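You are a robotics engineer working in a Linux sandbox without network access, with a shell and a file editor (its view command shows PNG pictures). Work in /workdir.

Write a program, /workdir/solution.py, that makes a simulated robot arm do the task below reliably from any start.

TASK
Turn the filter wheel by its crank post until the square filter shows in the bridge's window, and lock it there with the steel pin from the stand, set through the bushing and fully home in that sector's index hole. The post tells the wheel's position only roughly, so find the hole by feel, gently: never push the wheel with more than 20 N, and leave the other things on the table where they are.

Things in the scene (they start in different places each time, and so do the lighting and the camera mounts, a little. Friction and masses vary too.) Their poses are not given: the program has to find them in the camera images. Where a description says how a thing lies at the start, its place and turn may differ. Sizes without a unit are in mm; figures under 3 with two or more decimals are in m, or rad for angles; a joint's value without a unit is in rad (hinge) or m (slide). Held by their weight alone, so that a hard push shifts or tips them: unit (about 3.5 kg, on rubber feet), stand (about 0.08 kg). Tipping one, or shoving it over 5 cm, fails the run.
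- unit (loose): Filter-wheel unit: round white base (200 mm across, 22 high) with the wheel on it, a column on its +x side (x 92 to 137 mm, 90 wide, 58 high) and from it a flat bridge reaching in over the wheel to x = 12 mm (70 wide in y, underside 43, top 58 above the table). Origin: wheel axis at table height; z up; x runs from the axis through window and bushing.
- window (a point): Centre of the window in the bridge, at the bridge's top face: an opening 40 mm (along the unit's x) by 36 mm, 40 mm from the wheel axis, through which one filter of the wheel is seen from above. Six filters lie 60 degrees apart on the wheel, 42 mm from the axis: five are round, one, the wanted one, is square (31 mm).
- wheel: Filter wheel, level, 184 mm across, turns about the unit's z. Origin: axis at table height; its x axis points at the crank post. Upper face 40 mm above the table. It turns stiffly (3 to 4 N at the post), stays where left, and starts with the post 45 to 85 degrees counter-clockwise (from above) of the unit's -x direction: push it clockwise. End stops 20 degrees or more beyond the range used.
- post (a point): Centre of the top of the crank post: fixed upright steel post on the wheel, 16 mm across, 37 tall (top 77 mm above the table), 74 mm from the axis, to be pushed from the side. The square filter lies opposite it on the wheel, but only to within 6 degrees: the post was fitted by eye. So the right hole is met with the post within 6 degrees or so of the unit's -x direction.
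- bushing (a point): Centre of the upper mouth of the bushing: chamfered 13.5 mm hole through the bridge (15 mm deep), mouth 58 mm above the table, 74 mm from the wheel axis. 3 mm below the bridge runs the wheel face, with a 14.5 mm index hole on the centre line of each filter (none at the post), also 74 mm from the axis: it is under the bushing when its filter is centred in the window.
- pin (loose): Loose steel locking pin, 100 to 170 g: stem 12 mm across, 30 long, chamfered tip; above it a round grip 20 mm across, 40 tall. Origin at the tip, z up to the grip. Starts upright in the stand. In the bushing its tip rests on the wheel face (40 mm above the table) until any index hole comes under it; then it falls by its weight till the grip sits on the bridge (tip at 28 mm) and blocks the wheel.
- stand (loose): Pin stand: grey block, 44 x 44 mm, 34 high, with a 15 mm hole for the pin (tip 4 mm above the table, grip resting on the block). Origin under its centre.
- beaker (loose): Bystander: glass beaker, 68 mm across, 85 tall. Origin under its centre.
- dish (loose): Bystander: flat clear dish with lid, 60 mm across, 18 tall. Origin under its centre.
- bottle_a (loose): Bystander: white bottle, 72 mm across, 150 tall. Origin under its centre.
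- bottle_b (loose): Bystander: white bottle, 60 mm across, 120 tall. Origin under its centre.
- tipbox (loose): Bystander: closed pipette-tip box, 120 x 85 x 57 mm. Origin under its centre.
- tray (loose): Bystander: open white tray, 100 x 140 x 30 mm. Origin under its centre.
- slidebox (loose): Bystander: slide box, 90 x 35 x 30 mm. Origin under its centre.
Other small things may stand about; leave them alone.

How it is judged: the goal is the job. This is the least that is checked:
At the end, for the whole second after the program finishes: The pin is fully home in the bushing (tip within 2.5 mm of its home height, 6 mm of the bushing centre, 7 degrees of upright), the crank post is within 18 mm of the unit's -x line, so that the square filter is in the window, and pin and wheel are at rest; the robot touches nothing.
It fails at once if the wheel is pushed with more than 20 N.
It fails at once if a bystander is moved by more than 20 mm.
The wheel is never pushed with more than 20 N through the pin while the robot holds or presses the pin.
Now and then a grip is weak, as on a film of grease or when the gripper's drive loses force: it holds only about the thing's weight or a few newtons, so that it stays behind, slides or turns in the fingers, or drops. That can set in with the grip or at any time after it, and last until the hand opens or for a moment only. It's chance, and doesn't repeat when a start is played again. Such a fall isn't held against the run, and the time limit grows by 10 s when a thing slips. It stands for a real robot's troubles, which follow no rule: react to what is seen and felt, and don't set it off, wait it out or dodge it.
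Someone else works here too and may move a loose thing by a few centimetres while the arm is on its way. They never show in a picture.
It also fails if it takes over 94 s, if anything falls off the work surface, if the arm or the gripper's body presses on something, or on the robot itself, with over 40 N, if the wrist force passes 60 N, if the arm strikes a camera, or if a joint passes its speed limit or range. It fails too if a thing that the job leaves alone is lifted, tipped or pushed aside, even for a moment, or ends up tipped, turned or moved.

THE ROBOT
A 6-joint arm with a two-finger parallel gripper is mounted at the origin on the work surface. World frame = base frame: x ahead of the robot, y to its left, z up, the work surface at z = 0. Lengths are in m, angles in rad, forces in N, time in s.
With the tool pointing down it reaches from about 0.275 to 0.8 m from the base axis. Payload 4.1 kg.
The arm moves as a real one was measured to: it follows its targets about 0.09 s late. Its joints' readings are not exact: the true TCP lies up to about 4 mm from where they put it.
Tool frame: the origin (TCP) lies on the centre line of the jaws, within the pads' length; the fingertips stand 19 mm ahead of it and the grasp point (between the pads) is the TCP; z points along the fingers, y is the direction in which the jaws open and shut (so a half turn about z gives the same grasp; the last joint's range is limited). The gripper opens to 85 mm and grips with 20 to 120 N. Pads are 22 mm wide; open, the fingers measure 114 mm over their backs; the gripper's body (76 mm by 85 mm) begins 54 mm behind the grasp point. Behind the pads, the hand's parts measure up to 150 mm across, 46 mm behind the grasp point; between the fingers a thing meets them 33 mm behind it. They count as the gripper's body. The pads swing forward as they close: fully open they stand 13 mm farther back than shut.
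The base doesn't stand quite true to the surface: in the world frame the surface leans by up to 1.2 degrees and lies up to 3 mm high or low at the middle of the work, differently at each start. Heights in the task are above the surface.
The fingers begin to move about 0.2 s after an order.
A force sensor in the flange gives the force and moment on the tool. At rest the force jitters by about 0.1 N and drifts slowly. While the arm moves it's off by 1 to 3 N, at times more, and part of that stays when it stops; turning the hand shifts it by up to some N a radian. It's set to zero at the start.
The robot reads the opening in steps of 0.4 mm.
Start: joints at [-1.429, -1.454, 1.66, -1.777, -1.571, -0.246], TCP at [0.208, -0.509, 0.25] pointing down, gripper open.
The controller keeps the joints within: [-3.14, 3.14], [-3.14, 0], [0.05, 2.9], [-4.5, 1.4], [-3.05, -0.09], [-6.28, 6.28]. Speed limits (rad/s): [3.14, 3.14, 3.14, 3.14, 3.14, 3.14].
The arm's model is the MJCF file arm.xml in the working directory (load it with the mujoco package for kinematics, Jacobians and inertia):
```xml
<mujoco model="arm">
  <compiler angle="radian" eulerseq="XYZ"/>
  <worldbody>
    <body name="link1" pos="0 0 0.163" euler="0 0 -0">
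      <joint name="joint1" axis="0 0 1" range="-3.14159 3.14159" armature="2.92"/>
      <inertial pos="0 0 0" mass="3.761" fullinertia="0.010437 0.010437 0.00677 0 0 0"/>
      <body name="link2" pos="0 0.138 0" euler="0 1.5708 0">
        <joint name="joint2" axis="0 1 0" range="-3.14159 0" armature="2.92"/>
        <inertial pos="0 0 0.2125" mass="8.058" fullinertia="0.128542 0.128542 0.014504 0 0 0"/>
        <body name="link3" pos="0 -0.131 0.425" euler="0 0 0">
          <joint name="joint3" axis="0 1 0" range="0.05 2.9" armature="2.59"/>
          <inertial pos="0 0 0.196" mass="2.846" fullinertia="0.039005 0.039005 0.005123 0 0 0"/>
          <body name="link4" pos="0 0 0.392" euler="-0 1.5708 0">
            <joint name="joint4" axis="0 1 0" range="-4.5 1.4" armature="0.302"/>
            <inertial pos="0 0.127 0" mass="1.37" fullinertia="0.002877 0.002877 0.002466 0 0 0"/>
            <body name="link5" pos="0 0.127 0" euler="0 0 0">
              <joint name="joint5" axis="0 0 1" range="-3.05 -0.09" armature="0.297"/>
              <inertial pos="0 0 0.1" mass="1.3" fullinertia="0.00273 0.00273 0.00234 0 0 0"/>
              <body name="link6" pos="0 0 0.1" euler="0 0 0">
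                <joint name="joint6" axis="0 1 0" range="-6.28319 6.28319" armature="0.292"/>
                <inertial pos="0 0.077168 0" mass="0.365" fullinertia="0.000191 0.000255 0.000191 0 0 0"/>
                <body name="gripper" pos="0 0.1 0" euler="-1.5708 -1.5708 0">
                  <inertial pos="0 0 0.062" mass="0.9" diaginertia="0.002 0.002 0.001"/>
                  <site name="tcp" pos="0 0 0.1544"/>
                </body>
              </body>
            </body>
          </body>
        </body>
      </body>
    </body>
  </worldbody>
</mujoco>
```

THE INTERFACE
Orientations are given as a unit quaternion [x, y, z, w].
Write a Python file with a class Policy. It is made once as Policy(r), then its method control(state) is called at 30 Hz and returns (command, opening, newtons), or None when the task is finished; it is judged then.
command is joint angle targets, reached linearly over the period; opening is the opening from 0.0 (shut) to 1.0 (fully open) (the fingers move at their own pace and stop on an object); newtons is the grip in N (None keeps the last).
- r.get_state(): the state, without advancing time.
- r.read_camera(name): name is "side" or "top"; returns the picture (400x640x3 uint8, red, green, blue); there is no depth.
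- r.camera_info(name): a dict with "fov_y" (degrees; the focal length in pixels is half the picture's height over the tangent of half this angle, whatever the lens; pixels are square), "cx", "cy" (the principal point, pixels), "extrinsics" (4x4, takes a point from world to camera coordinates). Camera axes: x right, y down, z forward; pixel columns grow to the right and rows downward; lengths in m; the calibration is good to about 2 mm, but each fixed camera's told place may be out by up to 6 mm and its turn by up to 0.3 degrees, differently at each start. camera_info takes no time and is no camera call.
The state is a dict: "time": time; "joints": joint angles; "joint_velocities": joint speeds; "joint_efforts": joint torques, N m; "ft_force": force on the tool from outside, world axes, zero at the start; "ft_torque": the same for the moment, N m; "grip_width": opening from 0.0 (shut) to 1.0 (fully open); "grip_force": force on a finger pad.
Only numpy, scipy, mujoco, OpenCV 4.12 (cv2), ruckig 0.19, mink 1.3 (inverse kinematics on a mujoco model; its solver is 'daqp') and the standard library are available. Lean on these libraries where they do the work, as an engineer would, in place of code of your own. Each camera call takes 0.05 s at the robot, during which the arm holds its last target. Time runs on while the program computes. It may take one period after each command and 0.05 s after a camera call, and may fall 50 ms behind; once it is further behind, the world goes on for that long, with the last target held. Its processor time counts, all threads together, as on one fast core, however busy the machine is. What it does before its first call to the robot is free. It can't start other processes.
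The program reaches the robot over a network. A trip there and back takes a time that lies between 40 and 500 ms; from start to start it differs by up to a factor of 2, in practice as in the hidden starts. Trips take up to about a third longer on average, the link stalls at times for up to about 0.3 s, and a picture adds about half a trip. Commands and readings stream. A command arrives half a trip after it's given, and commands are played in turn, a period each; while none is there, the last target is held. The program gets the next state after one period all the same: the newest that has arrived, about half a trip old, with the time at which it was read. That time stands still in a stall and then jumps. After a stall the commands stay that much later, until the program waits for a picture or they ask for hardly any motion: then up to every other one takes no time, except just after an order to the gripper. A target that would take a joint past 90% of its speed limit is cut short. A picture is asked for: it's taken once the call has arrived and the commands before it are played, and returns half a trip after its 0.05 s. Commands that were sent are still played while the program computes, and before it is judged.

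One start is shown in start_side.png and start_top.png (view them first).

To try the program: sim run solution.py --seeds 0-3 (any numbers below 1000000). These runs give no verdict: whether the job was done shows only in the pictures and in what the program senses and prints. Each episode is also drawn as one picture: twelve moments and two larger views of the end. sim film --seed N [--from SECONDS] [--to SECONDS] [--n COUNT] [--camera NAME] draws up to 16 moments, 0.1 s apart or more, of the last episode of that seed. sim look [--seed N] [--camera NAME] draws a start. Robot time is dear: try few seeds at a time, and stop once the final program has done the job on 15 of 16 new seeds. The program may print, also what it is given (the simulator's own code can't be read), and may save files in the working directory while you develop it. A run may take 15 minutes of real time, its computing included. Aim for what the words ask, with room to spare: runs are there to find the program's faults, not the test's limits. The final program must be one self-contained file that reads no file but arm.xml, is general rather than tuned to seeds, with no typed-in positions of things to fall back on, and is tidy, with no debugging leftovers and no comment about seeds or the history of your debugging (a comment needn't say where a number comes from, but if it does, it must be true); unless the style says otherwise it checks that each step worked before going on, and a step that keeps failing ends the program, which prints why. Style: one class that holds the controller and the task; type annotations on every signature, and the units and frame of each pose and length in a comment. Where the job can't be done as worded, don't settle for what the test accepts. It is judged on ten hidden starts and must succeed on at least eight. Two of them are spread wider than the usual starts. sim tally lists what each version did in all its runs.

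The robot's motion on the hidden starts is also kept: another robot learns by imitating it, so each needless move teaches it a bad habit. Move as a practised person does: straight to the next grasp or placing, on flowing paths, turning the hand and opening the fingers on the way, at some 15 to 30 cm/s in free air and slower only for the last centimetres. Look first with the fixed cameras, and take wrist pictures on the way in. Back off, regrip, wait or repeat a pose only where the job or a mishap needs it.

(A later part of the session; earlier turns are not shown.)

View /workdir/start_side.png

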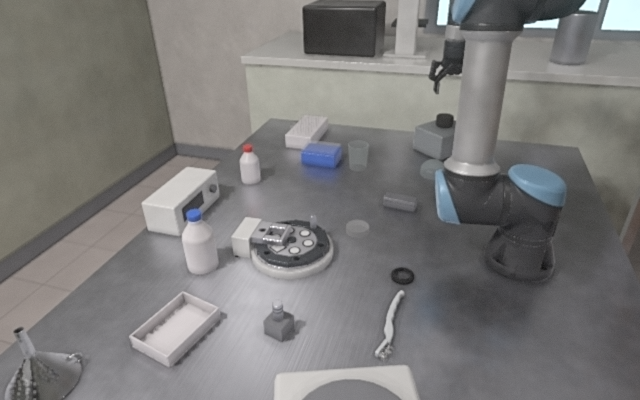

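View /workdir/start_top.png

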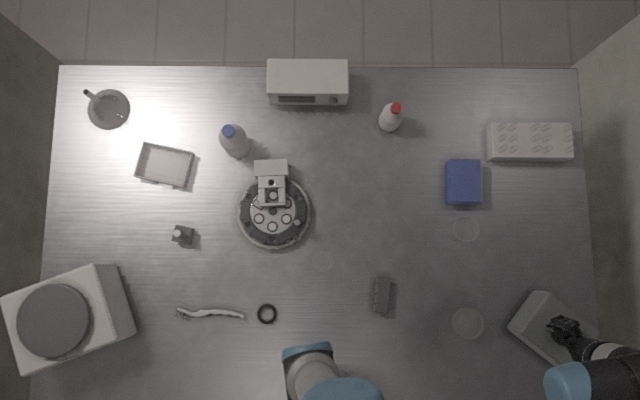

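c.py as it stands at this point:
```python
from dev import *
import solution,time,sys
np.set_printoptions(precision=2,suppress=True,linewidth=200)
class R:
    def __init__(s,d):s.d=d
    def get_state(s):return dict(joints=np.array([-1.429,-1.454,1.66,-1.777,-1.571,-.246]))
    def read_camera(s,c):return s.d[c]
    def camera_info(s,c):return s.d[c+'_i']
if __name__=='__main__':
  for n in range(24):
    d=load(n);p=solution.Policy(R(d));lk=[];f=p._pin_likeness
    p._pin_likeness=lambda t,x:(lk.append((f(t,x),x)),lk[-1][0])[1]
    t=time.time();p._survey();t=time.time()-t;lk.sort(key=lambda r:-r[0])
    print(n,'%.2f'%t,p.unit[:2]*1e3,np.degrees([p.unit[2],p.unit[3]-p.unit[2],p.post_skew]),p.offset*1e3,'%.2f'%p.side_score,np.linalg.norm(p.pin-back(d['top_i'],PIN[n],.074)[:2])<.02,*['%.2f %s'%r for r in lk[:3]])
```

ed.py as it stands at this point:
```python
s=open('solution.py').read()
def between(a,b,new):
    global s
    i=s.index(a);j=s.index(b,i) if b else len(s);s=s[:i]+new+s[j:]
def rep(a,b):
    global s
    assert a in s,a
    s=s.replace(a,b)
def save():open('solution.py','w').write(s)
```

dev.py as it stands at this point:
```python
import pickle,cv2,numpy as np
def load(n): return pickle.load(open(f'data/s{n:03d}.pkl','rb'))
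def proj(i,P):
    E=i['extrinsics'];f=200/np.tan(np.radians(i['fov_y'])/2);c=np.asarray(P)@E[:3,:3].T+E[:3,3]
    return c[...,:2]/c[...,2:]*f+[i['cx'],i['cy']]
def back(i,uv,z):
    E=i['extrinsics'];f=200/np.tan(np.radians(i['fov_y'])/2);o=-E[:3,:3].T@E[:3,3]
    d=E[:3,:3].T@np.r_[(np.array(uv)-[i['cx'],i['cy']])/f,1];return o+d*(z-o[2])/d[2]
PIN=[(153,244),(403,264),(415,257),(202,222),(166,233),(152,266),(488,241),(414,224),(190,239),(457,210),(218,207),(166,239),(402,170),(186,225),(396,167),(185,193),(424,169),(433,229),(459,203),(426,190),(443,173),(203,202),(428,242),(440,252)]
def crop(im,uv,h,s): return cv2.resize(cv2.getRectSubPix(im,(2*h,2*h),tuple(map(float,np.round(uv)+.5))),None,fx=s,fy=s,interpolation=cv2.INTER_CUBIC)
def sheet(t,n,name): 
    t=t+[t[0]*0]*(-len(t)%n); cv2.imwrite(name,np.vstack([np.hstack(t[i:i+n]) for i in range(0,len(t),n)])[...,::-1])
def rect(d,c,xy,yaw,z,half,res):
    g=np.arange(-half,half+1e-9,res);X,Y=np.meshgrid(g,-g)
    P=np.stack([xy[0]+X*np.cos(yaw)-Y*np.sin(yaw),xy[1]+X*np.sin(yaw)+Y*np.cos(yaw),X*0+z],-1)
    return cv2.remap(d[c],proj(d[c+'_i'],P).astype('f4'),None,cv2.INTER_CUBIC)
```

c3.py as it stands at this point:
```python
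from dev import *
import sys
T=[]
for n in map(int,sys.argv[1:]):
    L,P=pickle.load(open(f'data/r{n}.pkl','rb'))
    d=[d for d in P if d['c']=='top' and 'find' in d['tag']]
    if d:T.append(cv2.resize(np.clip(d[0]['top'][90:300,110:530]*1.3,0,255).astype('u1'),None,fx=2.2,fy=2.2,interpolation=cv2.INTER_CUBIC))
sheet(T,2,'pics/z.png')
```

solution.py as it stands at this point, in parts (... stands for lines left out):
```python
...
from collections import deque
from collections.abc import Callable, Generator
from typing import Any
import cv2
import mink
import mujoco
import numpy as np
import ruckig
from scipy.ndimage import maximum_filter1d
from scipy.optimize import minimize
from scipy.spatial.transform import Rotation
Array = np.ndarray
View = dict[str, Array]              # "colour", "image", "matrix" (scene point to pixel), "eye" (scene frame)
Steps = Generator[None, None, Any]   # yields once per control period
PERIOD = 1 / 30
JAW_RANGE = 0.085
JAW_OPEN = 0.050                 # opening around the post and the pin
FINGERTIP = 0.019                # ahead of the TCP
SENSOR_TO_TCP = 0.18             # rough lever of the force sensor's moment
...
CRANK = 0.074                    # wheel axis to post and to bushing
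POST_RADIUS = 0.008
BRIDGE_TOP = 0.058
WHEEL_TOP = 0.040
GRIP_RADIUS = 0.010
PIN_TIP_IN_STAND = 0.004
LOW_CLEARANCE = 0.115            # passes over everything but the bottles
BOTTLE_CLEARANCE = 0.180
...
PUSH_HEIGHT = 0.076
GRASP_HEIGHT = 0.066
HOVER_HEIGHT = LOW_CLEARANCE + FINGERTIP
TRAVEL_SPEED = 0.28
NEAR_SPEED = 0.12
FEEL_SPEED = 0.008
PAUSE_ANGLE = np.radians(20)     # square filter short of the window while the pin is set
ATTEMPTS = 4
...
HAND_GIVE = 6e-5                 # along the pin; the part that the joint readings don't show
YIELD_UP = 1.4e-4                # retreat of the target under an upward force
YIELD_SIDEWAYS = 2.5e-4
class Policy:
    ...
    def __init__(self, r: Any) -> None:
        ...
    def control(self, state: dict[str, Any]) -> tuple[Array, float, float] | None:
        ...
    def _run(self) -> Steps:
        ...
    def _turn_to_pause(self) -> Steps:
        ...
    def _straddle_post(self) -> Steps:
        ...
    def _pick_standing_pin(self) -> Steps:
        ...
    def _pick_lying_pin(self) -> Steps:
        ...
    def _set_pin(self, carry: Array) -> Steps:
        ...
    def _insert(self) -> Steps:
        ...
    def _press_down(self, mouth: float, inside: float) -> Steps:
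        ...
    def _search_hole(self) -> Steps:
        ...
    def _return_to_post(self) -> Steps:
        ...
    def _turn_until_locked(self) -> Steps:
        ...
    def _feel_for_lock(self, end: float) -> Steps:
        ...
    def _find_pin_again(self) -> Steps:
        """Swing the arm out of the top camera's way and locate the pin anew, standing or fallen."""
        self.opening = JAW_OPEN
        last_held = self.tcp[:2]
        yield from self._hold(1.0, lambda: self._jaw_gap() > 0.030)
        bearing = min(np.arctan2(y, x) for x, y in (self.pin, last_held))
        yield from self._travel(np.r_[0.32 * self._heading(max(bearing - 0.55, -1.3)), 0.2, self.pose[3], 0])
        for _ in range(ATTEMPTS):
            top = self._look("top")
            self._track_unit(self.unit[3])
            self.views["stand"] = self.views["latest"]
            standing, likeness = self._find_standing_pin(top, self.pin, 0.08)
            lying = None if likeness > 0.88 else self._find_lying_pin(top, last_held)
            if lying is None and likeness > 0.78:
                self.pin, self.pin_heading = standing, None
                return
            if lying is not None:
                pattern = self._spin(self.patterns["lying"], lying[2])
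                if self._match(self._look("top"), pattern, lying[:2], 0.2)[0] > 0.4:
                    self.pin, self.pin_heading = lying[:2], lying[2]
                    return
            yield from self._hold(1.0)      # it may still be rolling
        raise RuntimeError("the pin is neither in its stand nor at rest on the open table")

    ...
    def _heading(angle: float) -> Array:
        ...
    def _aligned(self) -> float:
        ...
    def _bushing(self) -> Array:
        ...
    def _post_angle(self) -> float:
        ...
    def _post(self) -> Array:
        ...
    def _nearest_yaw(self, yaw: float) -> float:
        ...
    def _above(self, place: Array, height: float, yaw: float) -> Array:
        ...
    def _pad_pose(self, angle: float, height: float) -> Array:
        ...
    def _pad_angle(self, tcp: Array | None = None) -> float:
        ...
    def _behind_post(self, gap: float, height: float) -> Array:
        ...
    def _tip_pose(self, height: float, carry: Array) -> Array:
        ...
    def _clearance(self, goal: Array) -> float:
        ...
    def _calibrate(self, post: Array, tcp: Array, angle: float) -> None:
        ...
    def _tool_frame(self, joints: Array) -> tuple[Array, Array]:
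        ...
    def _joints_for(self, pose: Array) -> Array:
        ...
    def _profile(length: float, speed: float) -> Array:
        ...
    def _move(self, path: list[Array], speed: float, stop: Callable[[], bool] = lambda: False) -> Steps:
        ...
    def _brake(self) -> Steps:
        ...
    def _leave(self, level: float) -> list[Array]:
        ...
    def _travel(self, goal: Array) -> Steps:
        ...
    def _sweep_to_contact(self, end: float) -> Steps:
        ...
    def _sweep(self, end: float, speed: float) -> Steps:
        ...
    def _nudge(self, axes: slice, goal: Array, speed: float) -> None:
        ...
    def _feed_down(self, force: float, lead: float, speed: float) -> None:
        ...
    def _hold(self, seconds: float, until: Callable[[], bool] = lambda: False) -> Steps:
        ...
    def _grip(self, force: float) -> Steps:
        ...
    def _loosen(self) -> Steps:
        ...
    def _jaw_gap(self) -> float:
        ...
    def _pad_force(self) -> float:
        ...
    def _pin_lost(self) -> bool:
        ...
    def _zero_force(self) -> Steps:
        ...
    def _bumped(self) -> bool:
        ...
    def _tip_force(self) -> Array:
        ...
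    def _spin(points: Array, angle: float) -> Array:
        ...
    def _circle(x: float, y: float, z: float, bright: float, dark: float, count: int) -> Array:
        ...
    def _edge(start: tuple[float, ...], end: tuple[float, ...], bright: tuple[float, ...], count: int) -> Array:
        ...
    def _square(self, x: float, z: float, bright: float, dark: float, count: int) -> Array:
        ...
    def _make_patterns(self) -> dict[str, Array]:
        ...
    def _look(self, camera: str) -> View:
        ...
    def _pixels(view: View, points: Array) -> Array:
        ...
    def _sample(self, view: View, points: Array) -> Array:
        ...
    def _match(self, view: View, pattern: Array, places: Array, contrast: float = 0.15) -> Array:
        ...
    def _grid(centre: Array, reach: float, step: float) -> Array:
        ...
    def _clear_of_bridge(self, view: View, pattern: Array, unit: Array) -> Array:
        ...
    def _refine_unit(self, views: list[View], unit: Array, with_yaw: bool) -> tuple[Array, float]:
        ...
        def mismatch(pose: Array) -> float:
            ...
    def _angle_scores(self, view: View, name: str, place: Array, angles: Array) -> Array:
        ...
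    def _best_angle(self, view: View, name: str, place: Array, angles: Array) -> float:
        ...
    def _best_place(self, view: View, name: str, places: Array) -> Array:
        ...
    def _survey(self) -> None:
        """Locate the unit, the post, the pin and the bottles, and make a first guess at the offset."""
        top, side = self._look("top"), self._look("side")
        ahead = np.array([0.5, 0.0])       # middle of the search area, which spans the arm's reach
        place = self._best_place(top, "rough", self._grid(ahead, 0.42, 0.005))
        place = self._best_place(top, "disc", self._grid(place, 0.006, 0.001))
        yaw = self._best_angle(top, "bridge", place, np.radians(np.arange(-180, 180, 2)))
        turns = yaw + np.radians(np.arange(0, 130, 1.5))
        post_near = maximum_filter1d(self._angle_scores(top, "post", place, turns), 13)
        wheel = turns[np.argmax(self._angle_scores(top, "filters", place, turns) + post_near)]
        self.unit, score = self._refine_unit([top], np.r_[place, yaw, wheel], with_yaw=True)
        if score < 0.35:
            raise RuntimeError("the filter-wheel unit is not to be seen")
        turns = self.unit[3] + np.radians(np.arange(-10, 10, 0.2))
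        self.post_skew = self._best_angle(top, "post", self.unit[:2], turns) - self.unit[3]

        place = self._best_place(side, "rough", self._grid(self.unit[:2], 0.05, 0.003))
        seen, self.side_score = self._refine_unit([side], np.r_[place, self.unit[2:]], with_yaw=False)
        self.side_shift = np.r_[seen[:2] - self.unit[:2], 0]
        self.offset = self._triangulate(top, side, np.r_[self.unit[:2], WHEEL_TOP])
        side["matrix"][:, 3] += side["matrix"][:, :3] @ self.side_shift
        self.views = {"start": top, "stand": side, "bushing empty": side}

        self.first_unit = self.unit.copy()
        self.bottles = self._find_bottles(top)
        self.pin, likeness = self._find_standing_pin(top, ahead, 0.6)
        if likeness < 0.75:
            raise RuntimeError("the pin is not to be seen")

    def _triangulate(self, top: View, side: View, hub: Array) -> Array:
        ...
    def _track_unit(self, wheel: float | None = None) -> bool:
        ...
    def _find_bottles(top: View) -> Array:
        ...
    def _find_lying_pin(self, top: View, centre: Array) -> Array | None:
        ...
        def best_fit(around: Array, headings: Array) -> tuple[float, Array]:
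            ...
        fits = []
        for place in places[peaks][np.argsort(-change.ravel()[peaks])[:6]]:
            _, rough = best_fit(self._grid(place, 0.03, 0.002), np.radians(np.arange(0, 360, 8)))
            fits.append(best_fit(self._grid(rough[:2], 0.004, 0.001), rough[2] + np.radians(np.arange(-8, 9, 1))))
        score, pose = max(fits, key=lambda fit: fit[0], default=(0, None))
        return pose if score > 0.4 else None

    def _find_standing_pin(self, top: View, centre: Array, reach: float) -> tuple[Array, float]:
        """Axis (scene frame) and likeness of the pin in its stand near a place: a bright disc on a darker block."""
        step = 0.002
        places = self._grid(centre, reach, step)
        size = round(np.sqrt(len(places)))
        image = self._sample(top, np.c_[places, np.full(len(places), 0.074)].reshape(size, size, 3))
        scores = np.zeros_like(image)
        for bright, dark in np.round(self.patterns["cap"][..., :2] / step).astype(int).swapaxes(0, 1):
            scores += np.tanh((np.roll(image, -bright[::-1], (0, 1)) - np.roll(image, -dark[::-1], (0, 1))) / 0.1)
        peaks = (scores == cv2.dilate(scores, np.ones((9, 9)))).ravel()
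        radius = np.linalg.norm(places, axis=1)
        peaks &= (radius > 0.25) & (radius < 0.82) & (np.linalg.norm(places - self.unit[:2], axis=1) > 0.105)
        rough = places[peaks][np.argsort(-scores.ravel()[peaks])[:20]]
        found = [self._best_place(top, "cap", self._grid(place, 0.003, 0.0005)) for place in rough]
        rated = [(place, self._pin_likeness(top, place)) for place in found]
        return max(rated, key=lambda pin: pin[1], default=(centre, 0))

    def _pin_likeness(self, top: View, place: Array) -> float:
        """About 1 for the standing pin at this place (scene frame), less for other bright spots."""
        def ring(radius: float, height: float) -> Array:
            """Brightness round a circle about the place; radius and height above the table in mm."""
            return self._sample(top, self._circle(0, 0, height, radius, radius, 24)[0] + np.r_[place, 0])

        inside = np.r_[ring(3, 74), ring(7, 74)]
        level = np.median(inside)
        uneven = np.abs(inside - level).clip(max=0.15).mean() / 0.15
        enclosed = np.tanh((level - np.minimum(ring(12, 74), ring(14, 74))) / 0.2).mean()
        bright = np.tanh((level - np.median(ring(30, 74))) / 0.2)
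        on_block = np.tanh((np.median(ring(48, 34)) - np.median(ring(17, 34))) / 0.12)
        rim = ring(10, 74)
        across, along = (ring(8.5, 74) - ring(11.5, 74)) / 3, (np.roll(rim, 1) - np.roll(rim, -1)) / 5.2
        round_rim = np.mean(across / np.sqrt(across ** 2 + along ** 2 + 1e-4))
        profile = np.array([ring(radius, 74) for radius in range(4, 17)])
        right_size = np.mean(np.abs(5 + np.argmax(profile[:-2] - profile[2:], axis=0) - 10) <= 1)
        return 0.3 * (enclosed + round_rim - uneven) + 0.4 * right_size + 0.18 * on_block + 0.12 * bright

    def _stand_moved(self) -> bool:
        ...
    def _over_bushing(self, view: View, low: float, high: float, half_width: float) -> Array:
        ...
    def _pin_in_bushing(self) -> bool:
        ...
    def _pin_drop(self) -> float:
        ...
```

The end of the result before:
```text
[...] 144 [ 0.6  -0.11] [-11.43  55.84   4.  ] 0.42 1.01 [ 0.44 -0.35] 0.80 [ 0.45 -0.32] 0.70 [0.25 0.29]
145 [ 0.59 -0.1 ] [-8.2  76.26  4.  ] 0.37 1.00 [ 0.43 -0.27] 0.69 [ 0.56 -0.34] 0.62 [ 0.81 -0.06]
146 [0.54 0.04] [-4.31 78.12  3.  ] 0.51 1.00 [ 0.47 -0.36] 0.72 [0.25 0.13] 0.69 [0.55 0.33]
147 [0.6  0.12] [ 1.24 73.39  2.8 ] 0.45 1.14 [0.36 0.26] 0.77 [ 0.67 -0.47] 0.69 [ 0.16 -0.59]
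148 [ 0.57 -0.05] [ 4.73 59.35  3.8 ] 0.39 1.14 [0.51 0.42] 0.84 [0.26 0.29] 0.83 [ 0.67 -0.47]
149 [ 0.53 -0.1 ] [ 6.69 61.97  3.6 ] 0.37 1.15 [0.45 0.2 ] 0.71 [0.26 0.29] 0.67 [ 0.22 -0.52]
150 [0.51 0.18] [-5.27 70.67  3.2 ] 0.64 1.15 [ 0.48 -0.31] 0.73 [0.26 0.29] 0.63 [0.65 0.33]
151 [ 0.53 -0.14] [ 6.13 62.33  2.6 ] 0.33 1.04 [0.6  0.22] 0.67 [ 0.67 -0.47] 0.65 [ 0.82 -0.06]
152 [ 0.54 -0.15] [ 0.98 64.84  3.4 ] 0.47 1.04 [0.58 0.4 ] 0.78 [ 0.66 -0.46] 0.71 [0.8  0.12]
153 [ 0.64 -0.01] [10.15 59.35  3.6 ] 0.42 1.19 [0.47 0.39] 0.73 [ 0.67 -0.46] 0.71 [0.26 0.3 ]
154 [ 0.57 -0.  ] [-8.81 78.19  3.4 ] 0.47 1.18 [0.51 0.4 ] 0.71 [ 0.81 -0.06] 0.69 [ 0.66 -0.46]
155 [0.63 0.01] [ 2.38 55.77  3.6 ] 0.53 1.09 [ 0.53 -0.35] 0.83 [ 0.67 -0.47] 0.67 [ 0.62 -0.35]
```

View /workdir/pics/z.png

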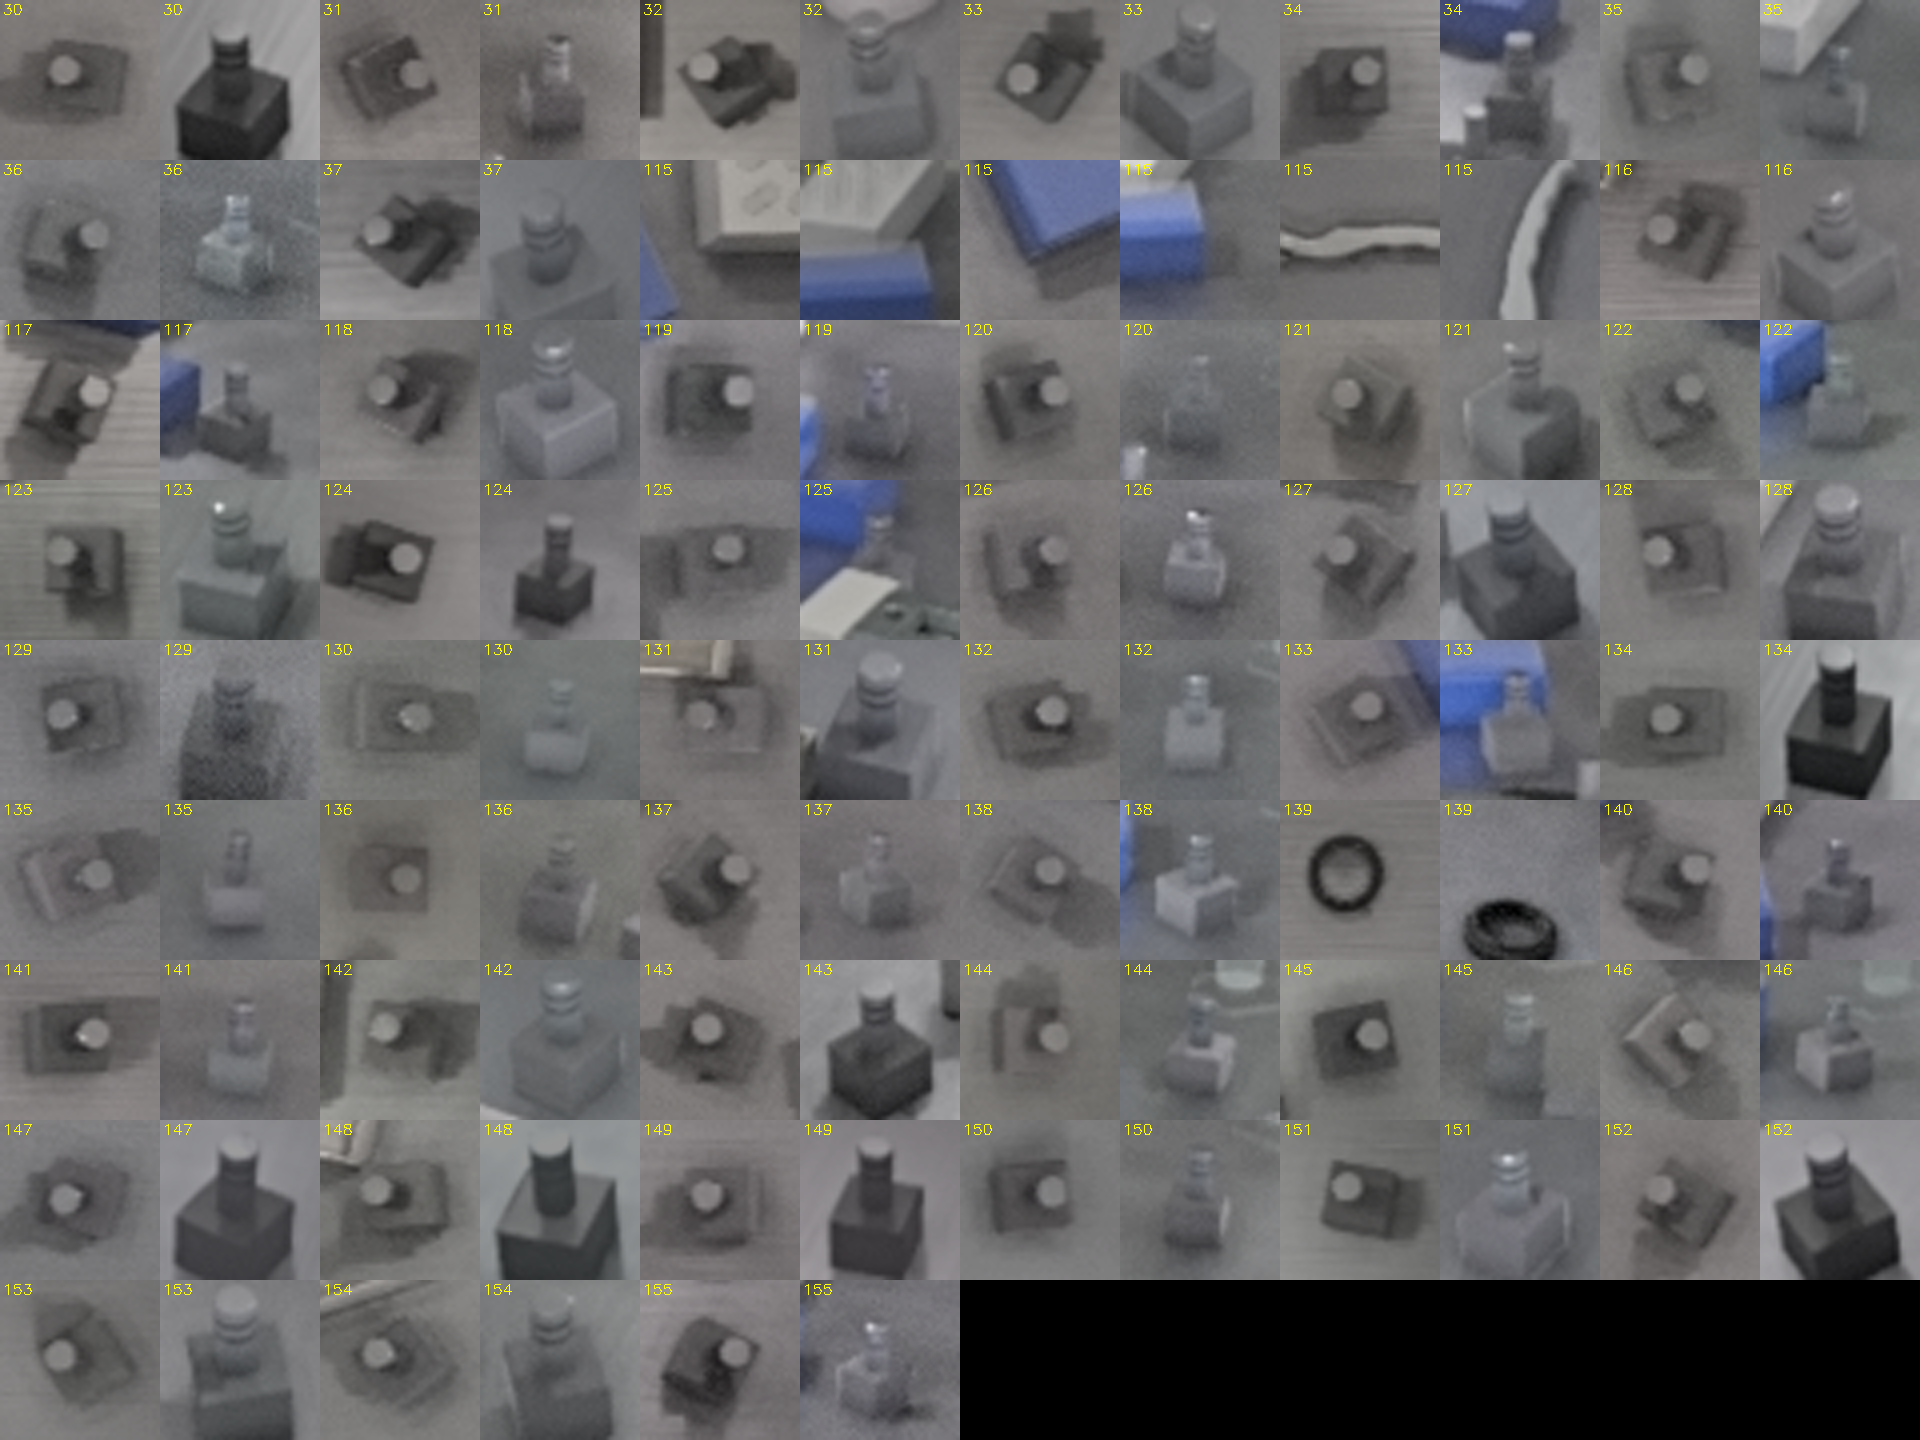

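```bash
cd /workdir; cat > c7.py <<'E'
from c import *
C=pickle.load(open('data/C.pkl','rb'));T=[]
for n,x in((115,(.53,.39)),(139,(.43,.42))):
    d=load(n);print([(round(float(a),2),b) for a,b in C[n] if np.linalg.norm(b-x)<.08])
    for c in('top','side'):T.append(np.clip(crop(d[c],proj(d[c+'_i'],np.r_[x,.04]),40,6)*1.4,0,255).astype('u1'))
sheet(T,4,'pics/z.png')
E
python c7.py
```

View /workdir/pics/z.png

```text
[(0.72, array([0.54, 0.39])), (0.64, array([0.52, 0.36]))]
[(0.66, array([0.43, 0.42])), (0.62, array([0.41, 0.43])), (0.61, array([0.42, 0.46])), (0.57, array([0.44, 0.44]))]
```

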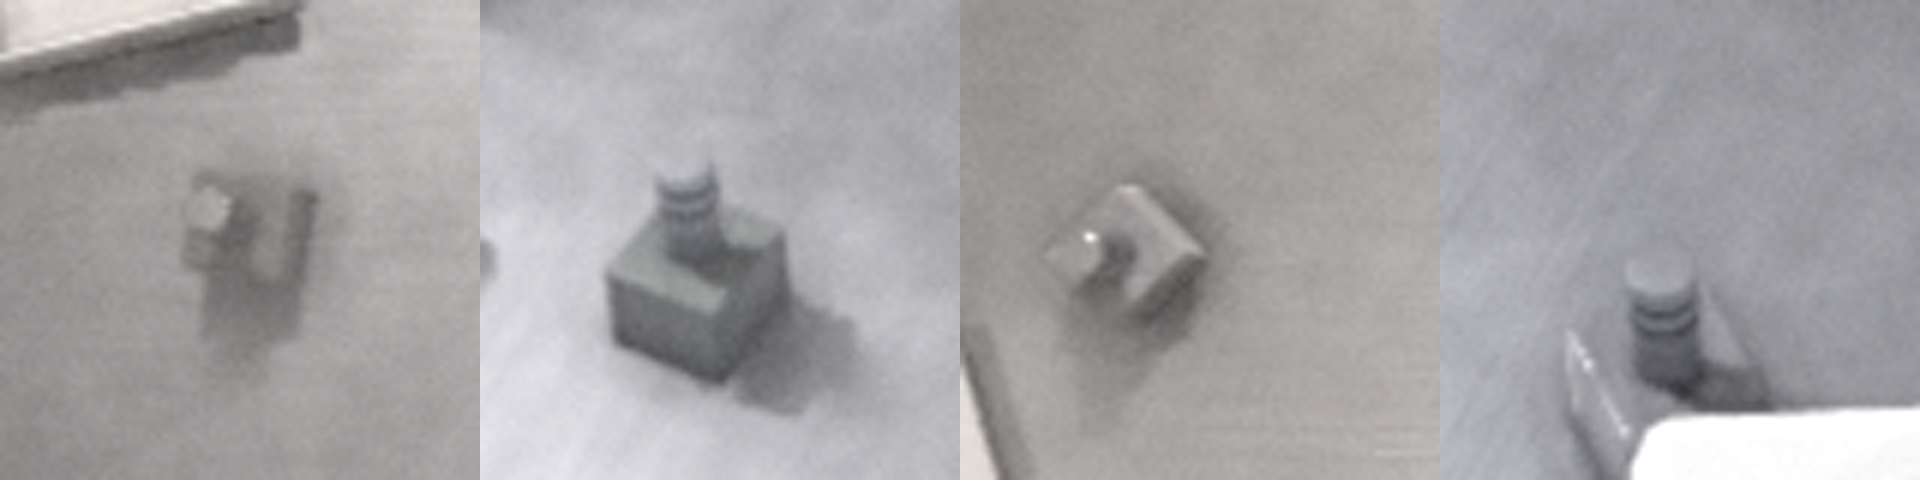

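```bash
cd /workdir; cat > c8.py <<'E'
from c import *
from scipy.optimize import minimize
C=pickle.load(open('data/C.pkl','rb'));rows=[];X=[];TT=[]
for n,lk in C.items():
    d=load(n);p=solution.Policy(R(d))
    try:p._survey()
    except RuntimeError:pass
    top=p._look('top');side=p._look('side');true=lk[0][1] if n not in(115,139) else min(lk,key=lambda r:np.linalg.norm(r[1]-{115:(.54,.39),139:(.43,.42)}[n]))[1]
    for l,x in lk:
        ring=lambda r,h,v=top:p._sample(v,p._circle(0,0,h,r,r,24)[0]+np.r_[x,0])
        lv=np.median(np.r_[ring(3,74),ring(7,74)]);table=np.median(ring(60,20))
        tw=top['eye'][:2]-x;tw/=np.linalg.norm(tw)
        a=np.arctan2(tw[1],tw[0])+np.radians([-35,0,35]);fl=p._sample(top,np.array([[*(x+.01*p._heading(b)),z] for b in a for z in(.04,.05)]))
        flank=np.tanh((lv-fl)/.3).mean()
        white=np.tanh(max(np.quantile(np.r_[ring(20,74),ring(30,74)],.9)-table-.1,0)/.3)
        tw=side['eye'][:2]-x;a=np.arctan2(tw[1],tw[0])+np.radians([-40,-20,0,20,40])
        band=lambda z:np.c_[.01*np.cos(a),.01*np.sin(a),np.full(5,z)]
        u=np.r_[-tw[1],tw[0],0]/np.linalg.norm(tw);sh=np.array([u*i+[0,0,j] for i in np.arange(-.008,.0081,.002) for j in np.arange(-.012,.0121,.001)])+[*x,0]
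        out=[]
        for g1,g2 in((.064,.056),):
            I=lambda z:p._sample(side,band(z)+sh[:,None]).mean(1);m=(g1+g2)/2
            g=np.min([I(g1+.005)-I(g1),I(m)-I(g1),I(m)-I(g2),I(g2-.005)-I(g2)],0);out.append(np.tanh(max(g.max(),0)/.03))
        A=np.arctan2(tw[1],tw[0]);col=lambda o:p._sample(side,np.array([u*o+[0,0,z] for z in np.arange(.044,.07,.004)])+sh[:,None])
        e=np.minimum(abs(np.tanh((col(.013)-col(.007))/.1)).mean(1),abs(np.tanh((col(-.013)-col(-.007))/.1)).mean(1))
        px=p._pixels(top,np.r_[x,.05]).astype(int);c=top['colour'][max(px[1]-4,0):px[1]+5,max(px[0]-4,0):px[0]+5].astype(float).reshape(-1,3)+20
        tint=min(np.abs(np.log(c[:,0]/c[:,2]).mean())/.2,1) if len(c) else 1
        rows.append([n,np.linalg.norm(x-true)<.004,l,flank,white,*out,e.max(),tint,np.tanh((lv-table)/.3)]);X.append(x)
A=np.array(rows,float);T=A[:,1]>0;X=np.array(X);F=A[:,2:];N=A[:,0];pickle.dump((A,X),open('data/A.pkl','wb'))
print('like flank white groove sil tint rel');print(F[T].min(0),F[T].mean(0),F[T].max(0));H=~T&(F[:,0]>.6);print(F[H].mean(0),F[H].std(0))
def rep(w):
    s=F@w;m=np.array([s[T&(N==n)].max()-s[~T&(N==n)].max() for n in C]);k=np.argsort(m)[:5];print(np.array(w),'true',np.sort(s[T])[:4],'false',np.sort(s[~T])[-4:],m[k],np.array(list(C))[k]);return s
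def loss(w):z=F@w[1:]+w[0];return np.logaddexp(0,np.where(T,-z,z))@np.where(T,5,1)+.03*w[1:]@w[1:]
w=minimize(loss,np.zeros(F.shape[1]+1)).x;rep(w[1:]/w[1]);rep([1,0,0,0,0,0,0]);rep([1,.2,-.3,.2,0,0,0]);s=rep([1,.3,-.4,.3,0,-.3,0])
k=np.argsort(-s*~T)[:6];print(np.c_[A[k],X[k]])
E
python c8.py
```

```text
like flank white groove sil tint rel
[ 0.66  0.61  0.    0.    0.24  0.   -0.19] [1.06 0.93 0.   0.46 0.72 0.09 0.1 ] [1.2  1.   0.07 1.   1.   0.24 0.41]
[0.68 0.65 0.17 0.02 0.45 0.25 0.14] [0.06 0.28 0.24 0.07 0.26 0.28 0.52]
[ 1.    0.11 -0.38  0.25  0.03 -0.15  0.  ] true [0.72 0.99 1.03 1.04] false [0.92 0.93 0.94 0.94] [-0.23  0.2   0.22  0.23  0.26] [139   6  19  31 115]
[1 0 0 0 0 0 0] true [0.66 0.72 0.86 0.87] false [0.84 0.86 0.86 0.86] [-0.15 -0.07  0.11  0.17  0.18] [115 139 123   6 127]
[ 1.   0.2 -0.3  0.2  0.   0.   0. ] true [0.78 1.05 1.08 1.13] false [0.99 1.02 1.02 1.02] [-0.16  0.06  0.21  0.23  0.24] [139 115  19  31   6]
[ 1.   0.3 -0.4  0.3  0.  -0.3  0. ] true [0.81 1.14 1.16 1.18] false [1.08 1.08 1.09 1.12] [-0.27  0.22  0.22  0.29  0.32] [139  31  19   6  12]
[[124.     0.     0.8    0.94   0.     0.16   0.24   0.04  -0.46   0.23  -0.52]
 [148.     0.     0.83   0.99   0.     0.     0.38   0.1    0.13   0.67  -0.47]
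 [ 14.     0.     0.82   0.97   0.     0.     0.38   0.1    0.18   0.67  -0.46]
 [139.     0.     0.61   0.7    0.     0.98   1.     0.11  -0.02   0.42   0.46]
 [147.     0.     0.77   0.98   0.     0.     0.39   0.07  -0.07   0.67  -0.47]
 [ 30.     0.     0.8    0.92   0.     0.     0.46   0.13  -0.29   0.67  -0.47]]
```

```bash
cd /workdir; sed -i 's/139:(.43,.42)/139:(.42,.46)/; s/^        white=.*/        white=np.tanh(max(np.quantile(np.r_[ring(16,74),ring(24,74)],.85)-np.quantile(ring(60,20),.3),0)\/.3)/; s/np.tanh((lv-table)\/.3)\])/np.tanh(max(np.quantile(np.r_[ring(16,74),ring(24,74)],.85)-lv,0)\/.15)])/' c8.py; sed -i 's/rep(\[1,0,0,0,0,0,0\]);.*/rep([1,.2,-.3,.4,0,0,0]);rep([1,.2,-.3,.4,0,-.2,-.2]);s=rep([1,.2,-.4,.4,0,-.2,0])/' c8.py; python c8.py
```

```text
like flank white groove sil tint rel
[0.61 0.7  0.   0.   0.27 0.   0.  ] [1.06 0.93 0.05 0.47 0.73 0.09 0.  ] [1.2  1.   0.62 1.   1.   0.24 0.15]
[0.68 0.65 0.38 0.02 0.45 0.25 0.12] [0.06 0.28 0.32 0.04 0.26 0.28 0.22]
[ 1.    0.33 -0.37  0.35  0.18 -0.18 -0.18] true [1.24 1.34 1.34 1.35] false [1.11 1.12 1.13 1.2 ] [0.28 0.32 0.34 0.35 0.36] [  6 117  34 139  19]
[ 1.   0.2 -0.3  0.4  0.   0.   0. ] true [1.08 1.12 1.13 1.14] false [0.94 0.94 0.95 1.05] [0.26 0.26 0.27 0.29 0.3 ] [ 12 139 126 115  19]
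[ 1.   0.2 -0.3  0.4  0.  -0.2 -0.2] true [1.06 1.07 1.12 1.12] false [0.88 0.92 0.93 1.04] [0.26 0.29 0.32 0.33 0.33] [139  19  34 126   6]
[ 1.   0.2 -0.4  0.4  0.  -0.2  0. ] true [1.06 1.07 1.1  1.11] false [0.9  0.91 0.92 1.04] [0.26 0.27 0.27 0.3  0.31] [139 117  19  34 144]
[[124.     0.     0.8    0.94   0.02   0.16   0.24   0.04   0.01   0.23  -0.52]
 [ 30.     0.     0.8    0.92   0.12   0.     0.46   0.13   0.     0.67  -0.47]
 [121.     0.     0.53   0.72   0.     0.68   0.2    0.17   0.65   0.45   0.22]
 [ 14.     0.     0.82   0.97   0.24   0.     0.38   0.1    0.     0.67  -0.46]
 [ 34.     0.     0.76   0.72   0.     0.     0.3    0.12   0.07   0.35  -0.13]
 [121.     0.     0.73   0.93   0.     0.     0.11   0.23   0.     0.25   0.12]]
```

```bash
cd /workdir; python - <<'E'
from ed import *
rep("def _find_standing_pin(self, top: View, centre","def _find_standing_pin(self, top: View, side: View, centre")
rep('"""Axis (scene frame) and likeness of the pin in its stand near a place: a bright disc on a darker block."""','"""Axis (scene frame) and likeness, above 1 when clear, of the pin in its stand near a place."""')
rep("[:20]]","[:30]]")
rep("(place, self._pin_likeness(top, place)) for","(place, self._cap_likeness(top, place) + 0.4 * self._groove_likeness(side, place)) for")
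rep("def _pin_likeness","def _cap_likeness")
rep('"""About 1 for the standing pin at this place (scene frame), less for other bright spots."""','"""How much a place (scene frame) looks like the pin from above: a bright disc on a darker block."""')
rep('''        return 0.3 * (enclosed + round_rim - uneven) + 0.4 * right_size + 0.18 * on_block + 0.12 * bright
''','''        flank = np.vstack([self._facing_arc(top, place, height) for height in (0.04, 0.05)])
        dark_flank = np.tanh((level - self._sample(top, flank)) / 0.3).mean()
        glare = np.quantile(np.r_[ring(16, 74), ring(24, 74)], 0.85) - np.quantile(ring(60, 20), 0.3)
        beside_white = np.tanh(max(glare, 0) / 0.3)
        return (0.3 * (enclosed + round_rim - uneven - beside_white) + 0.4 * right_size
                + 0.2 * (on_block + dark_flank) + 0.12 * bright)

    def _groove_likeness(self, side: View, place: Array) -> float:
        """How clearly, 0 to 1, the side camera shows the grip's two grooves over a place (scene frame)."""
        x, y = side["eye"][:2] - place
        slack = self._grid(np.zeros(2), 0.012, 0.001) @ np.array([[-y, x, 0] / np.hypot(x, y) * 0.7, [0, 0, 1]])
        top, upper, between, lower, bottom = (
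            self._sample(side, self._facing_arc(side, place, height) + slack[:, None]).mean(axis=1)
            for height in (0.069, 0.064, 0.060, 0.056, 0.051))
        depth = np.min([top - upper, between - upper, between - lower, bottom - lower], axis=0)
        return np.tanh(max(depth.max(), 0) / 0.03)

    @staticmethod
    def _facing_arc(view: View, place: Array, height: float) -> Array:
        """Points (scene frame) on the camera's side of a standing pin's grip, at a height above the table."""
        x, y = view["eye"][:2] - place
        angles = np.arctan2(y, x) + np.radians([-40, -20, 0, 20, 40])
        return np.c_[place + GRIP_RADIUS * np.c_[np.cos(angles), np.sin(angles)], np.full(5, height)]
''')
rep("self._find_standing_pin(top, ahead, 0.6)\n        if likeness < 0.75","self._find_standing_pin(top, side, ahead, 0.6)\n        if likeness < 0.95")
rep("self._find_standing_pin(top, self.pin, 0.08)",'self._find_standing_pin(top, self.views["stand"], self.pin, 0.08)')
rep("likeness > 0.88","likeness > 1.1");rep("likeness > 0.78","likeness > 1.0")
rep('''        rated = [(place, self._cap_likeness(top, place) + 0.4 * self._groove_likeness(side, place)) for place in found]''','''        rated = [(at, self._cap_likeness(top, at) + 0.4 * self._groove_likeness(side, at)) for at in found]''')
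save()
E
cat > c9.py <<'E'
from c import *
from dev import *
A,X=pickle.load(open('data/A.pkl','rb'));T=[];out=[]
for n in sorted(set(A[:,0].astype(int))):
    d=load(n);p=solution.Policy(R(d));t=time.time();p._survey();t=time.time()-t;top,side=p._look('top'),p._look('side')
    x,l=p._find_standing_pin(top,side,np.array([.5,0]),.6);out.append((l,n,np.linalg.norm(x-X[(A[:,0]==n)&(A[:,1]>0)][0]),t))
out.sort();print(np.array(out[:6]),np.array(out).max(0))
for n in [115,139]+[o[1] for o in out[:3]]:
    d=load(n);p=solution.Policy(R(d));p._survey();im=np.clip(rect(d,'top',p.pin,0,.074,.045,.00025)*1.6,0,255).astype('u1');cv2.circle(im,(180,180),40,(255,0,0));T.append(im)
sheet(T,5,'pics/z.png')
for n in (15,16,17,18,19,20,21,22,10,11,12,13):
    L,P=pickle.load(open(f'data/r{n}.pkl','rb'));p=solution.Policy(R({**P[0],**P[1]}));p._survey();k=[i for i,d in enumerate(P) if d['c']=='top' and 'find' in d['tag']][0]
    p.robot.d={**P[k],**(P[k+1])};p.unit=P[k]['unit'];print(n,'%.2f'%p._find_standing_pin(p._look('top'),p._look('side'),p.pin,.08)[1],end=', ')
E
python c9.py; awk 'length>120' solution.py
```

View /workdir/pics/z.png

```text
[[  1.09   6.     0.     0.25]
 [  1.14  31.     0.     0.25]
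 [  1.14 139.     0.     0.25]
 [  1.15 126.     0.     0.25]
 [  1.16  12.     0.     0.23]
 [  1.17  19.     0.     0.26]] [  1.79 155.     0.     0.28]
15 1.10, 16 0.89, 17 0.61, 18 0.81, 19 1.21, 20 1.13, 21 1.01, 22 0.75, 10 1.46, 11 1.69, 12 1.46, 13 1.61,
```

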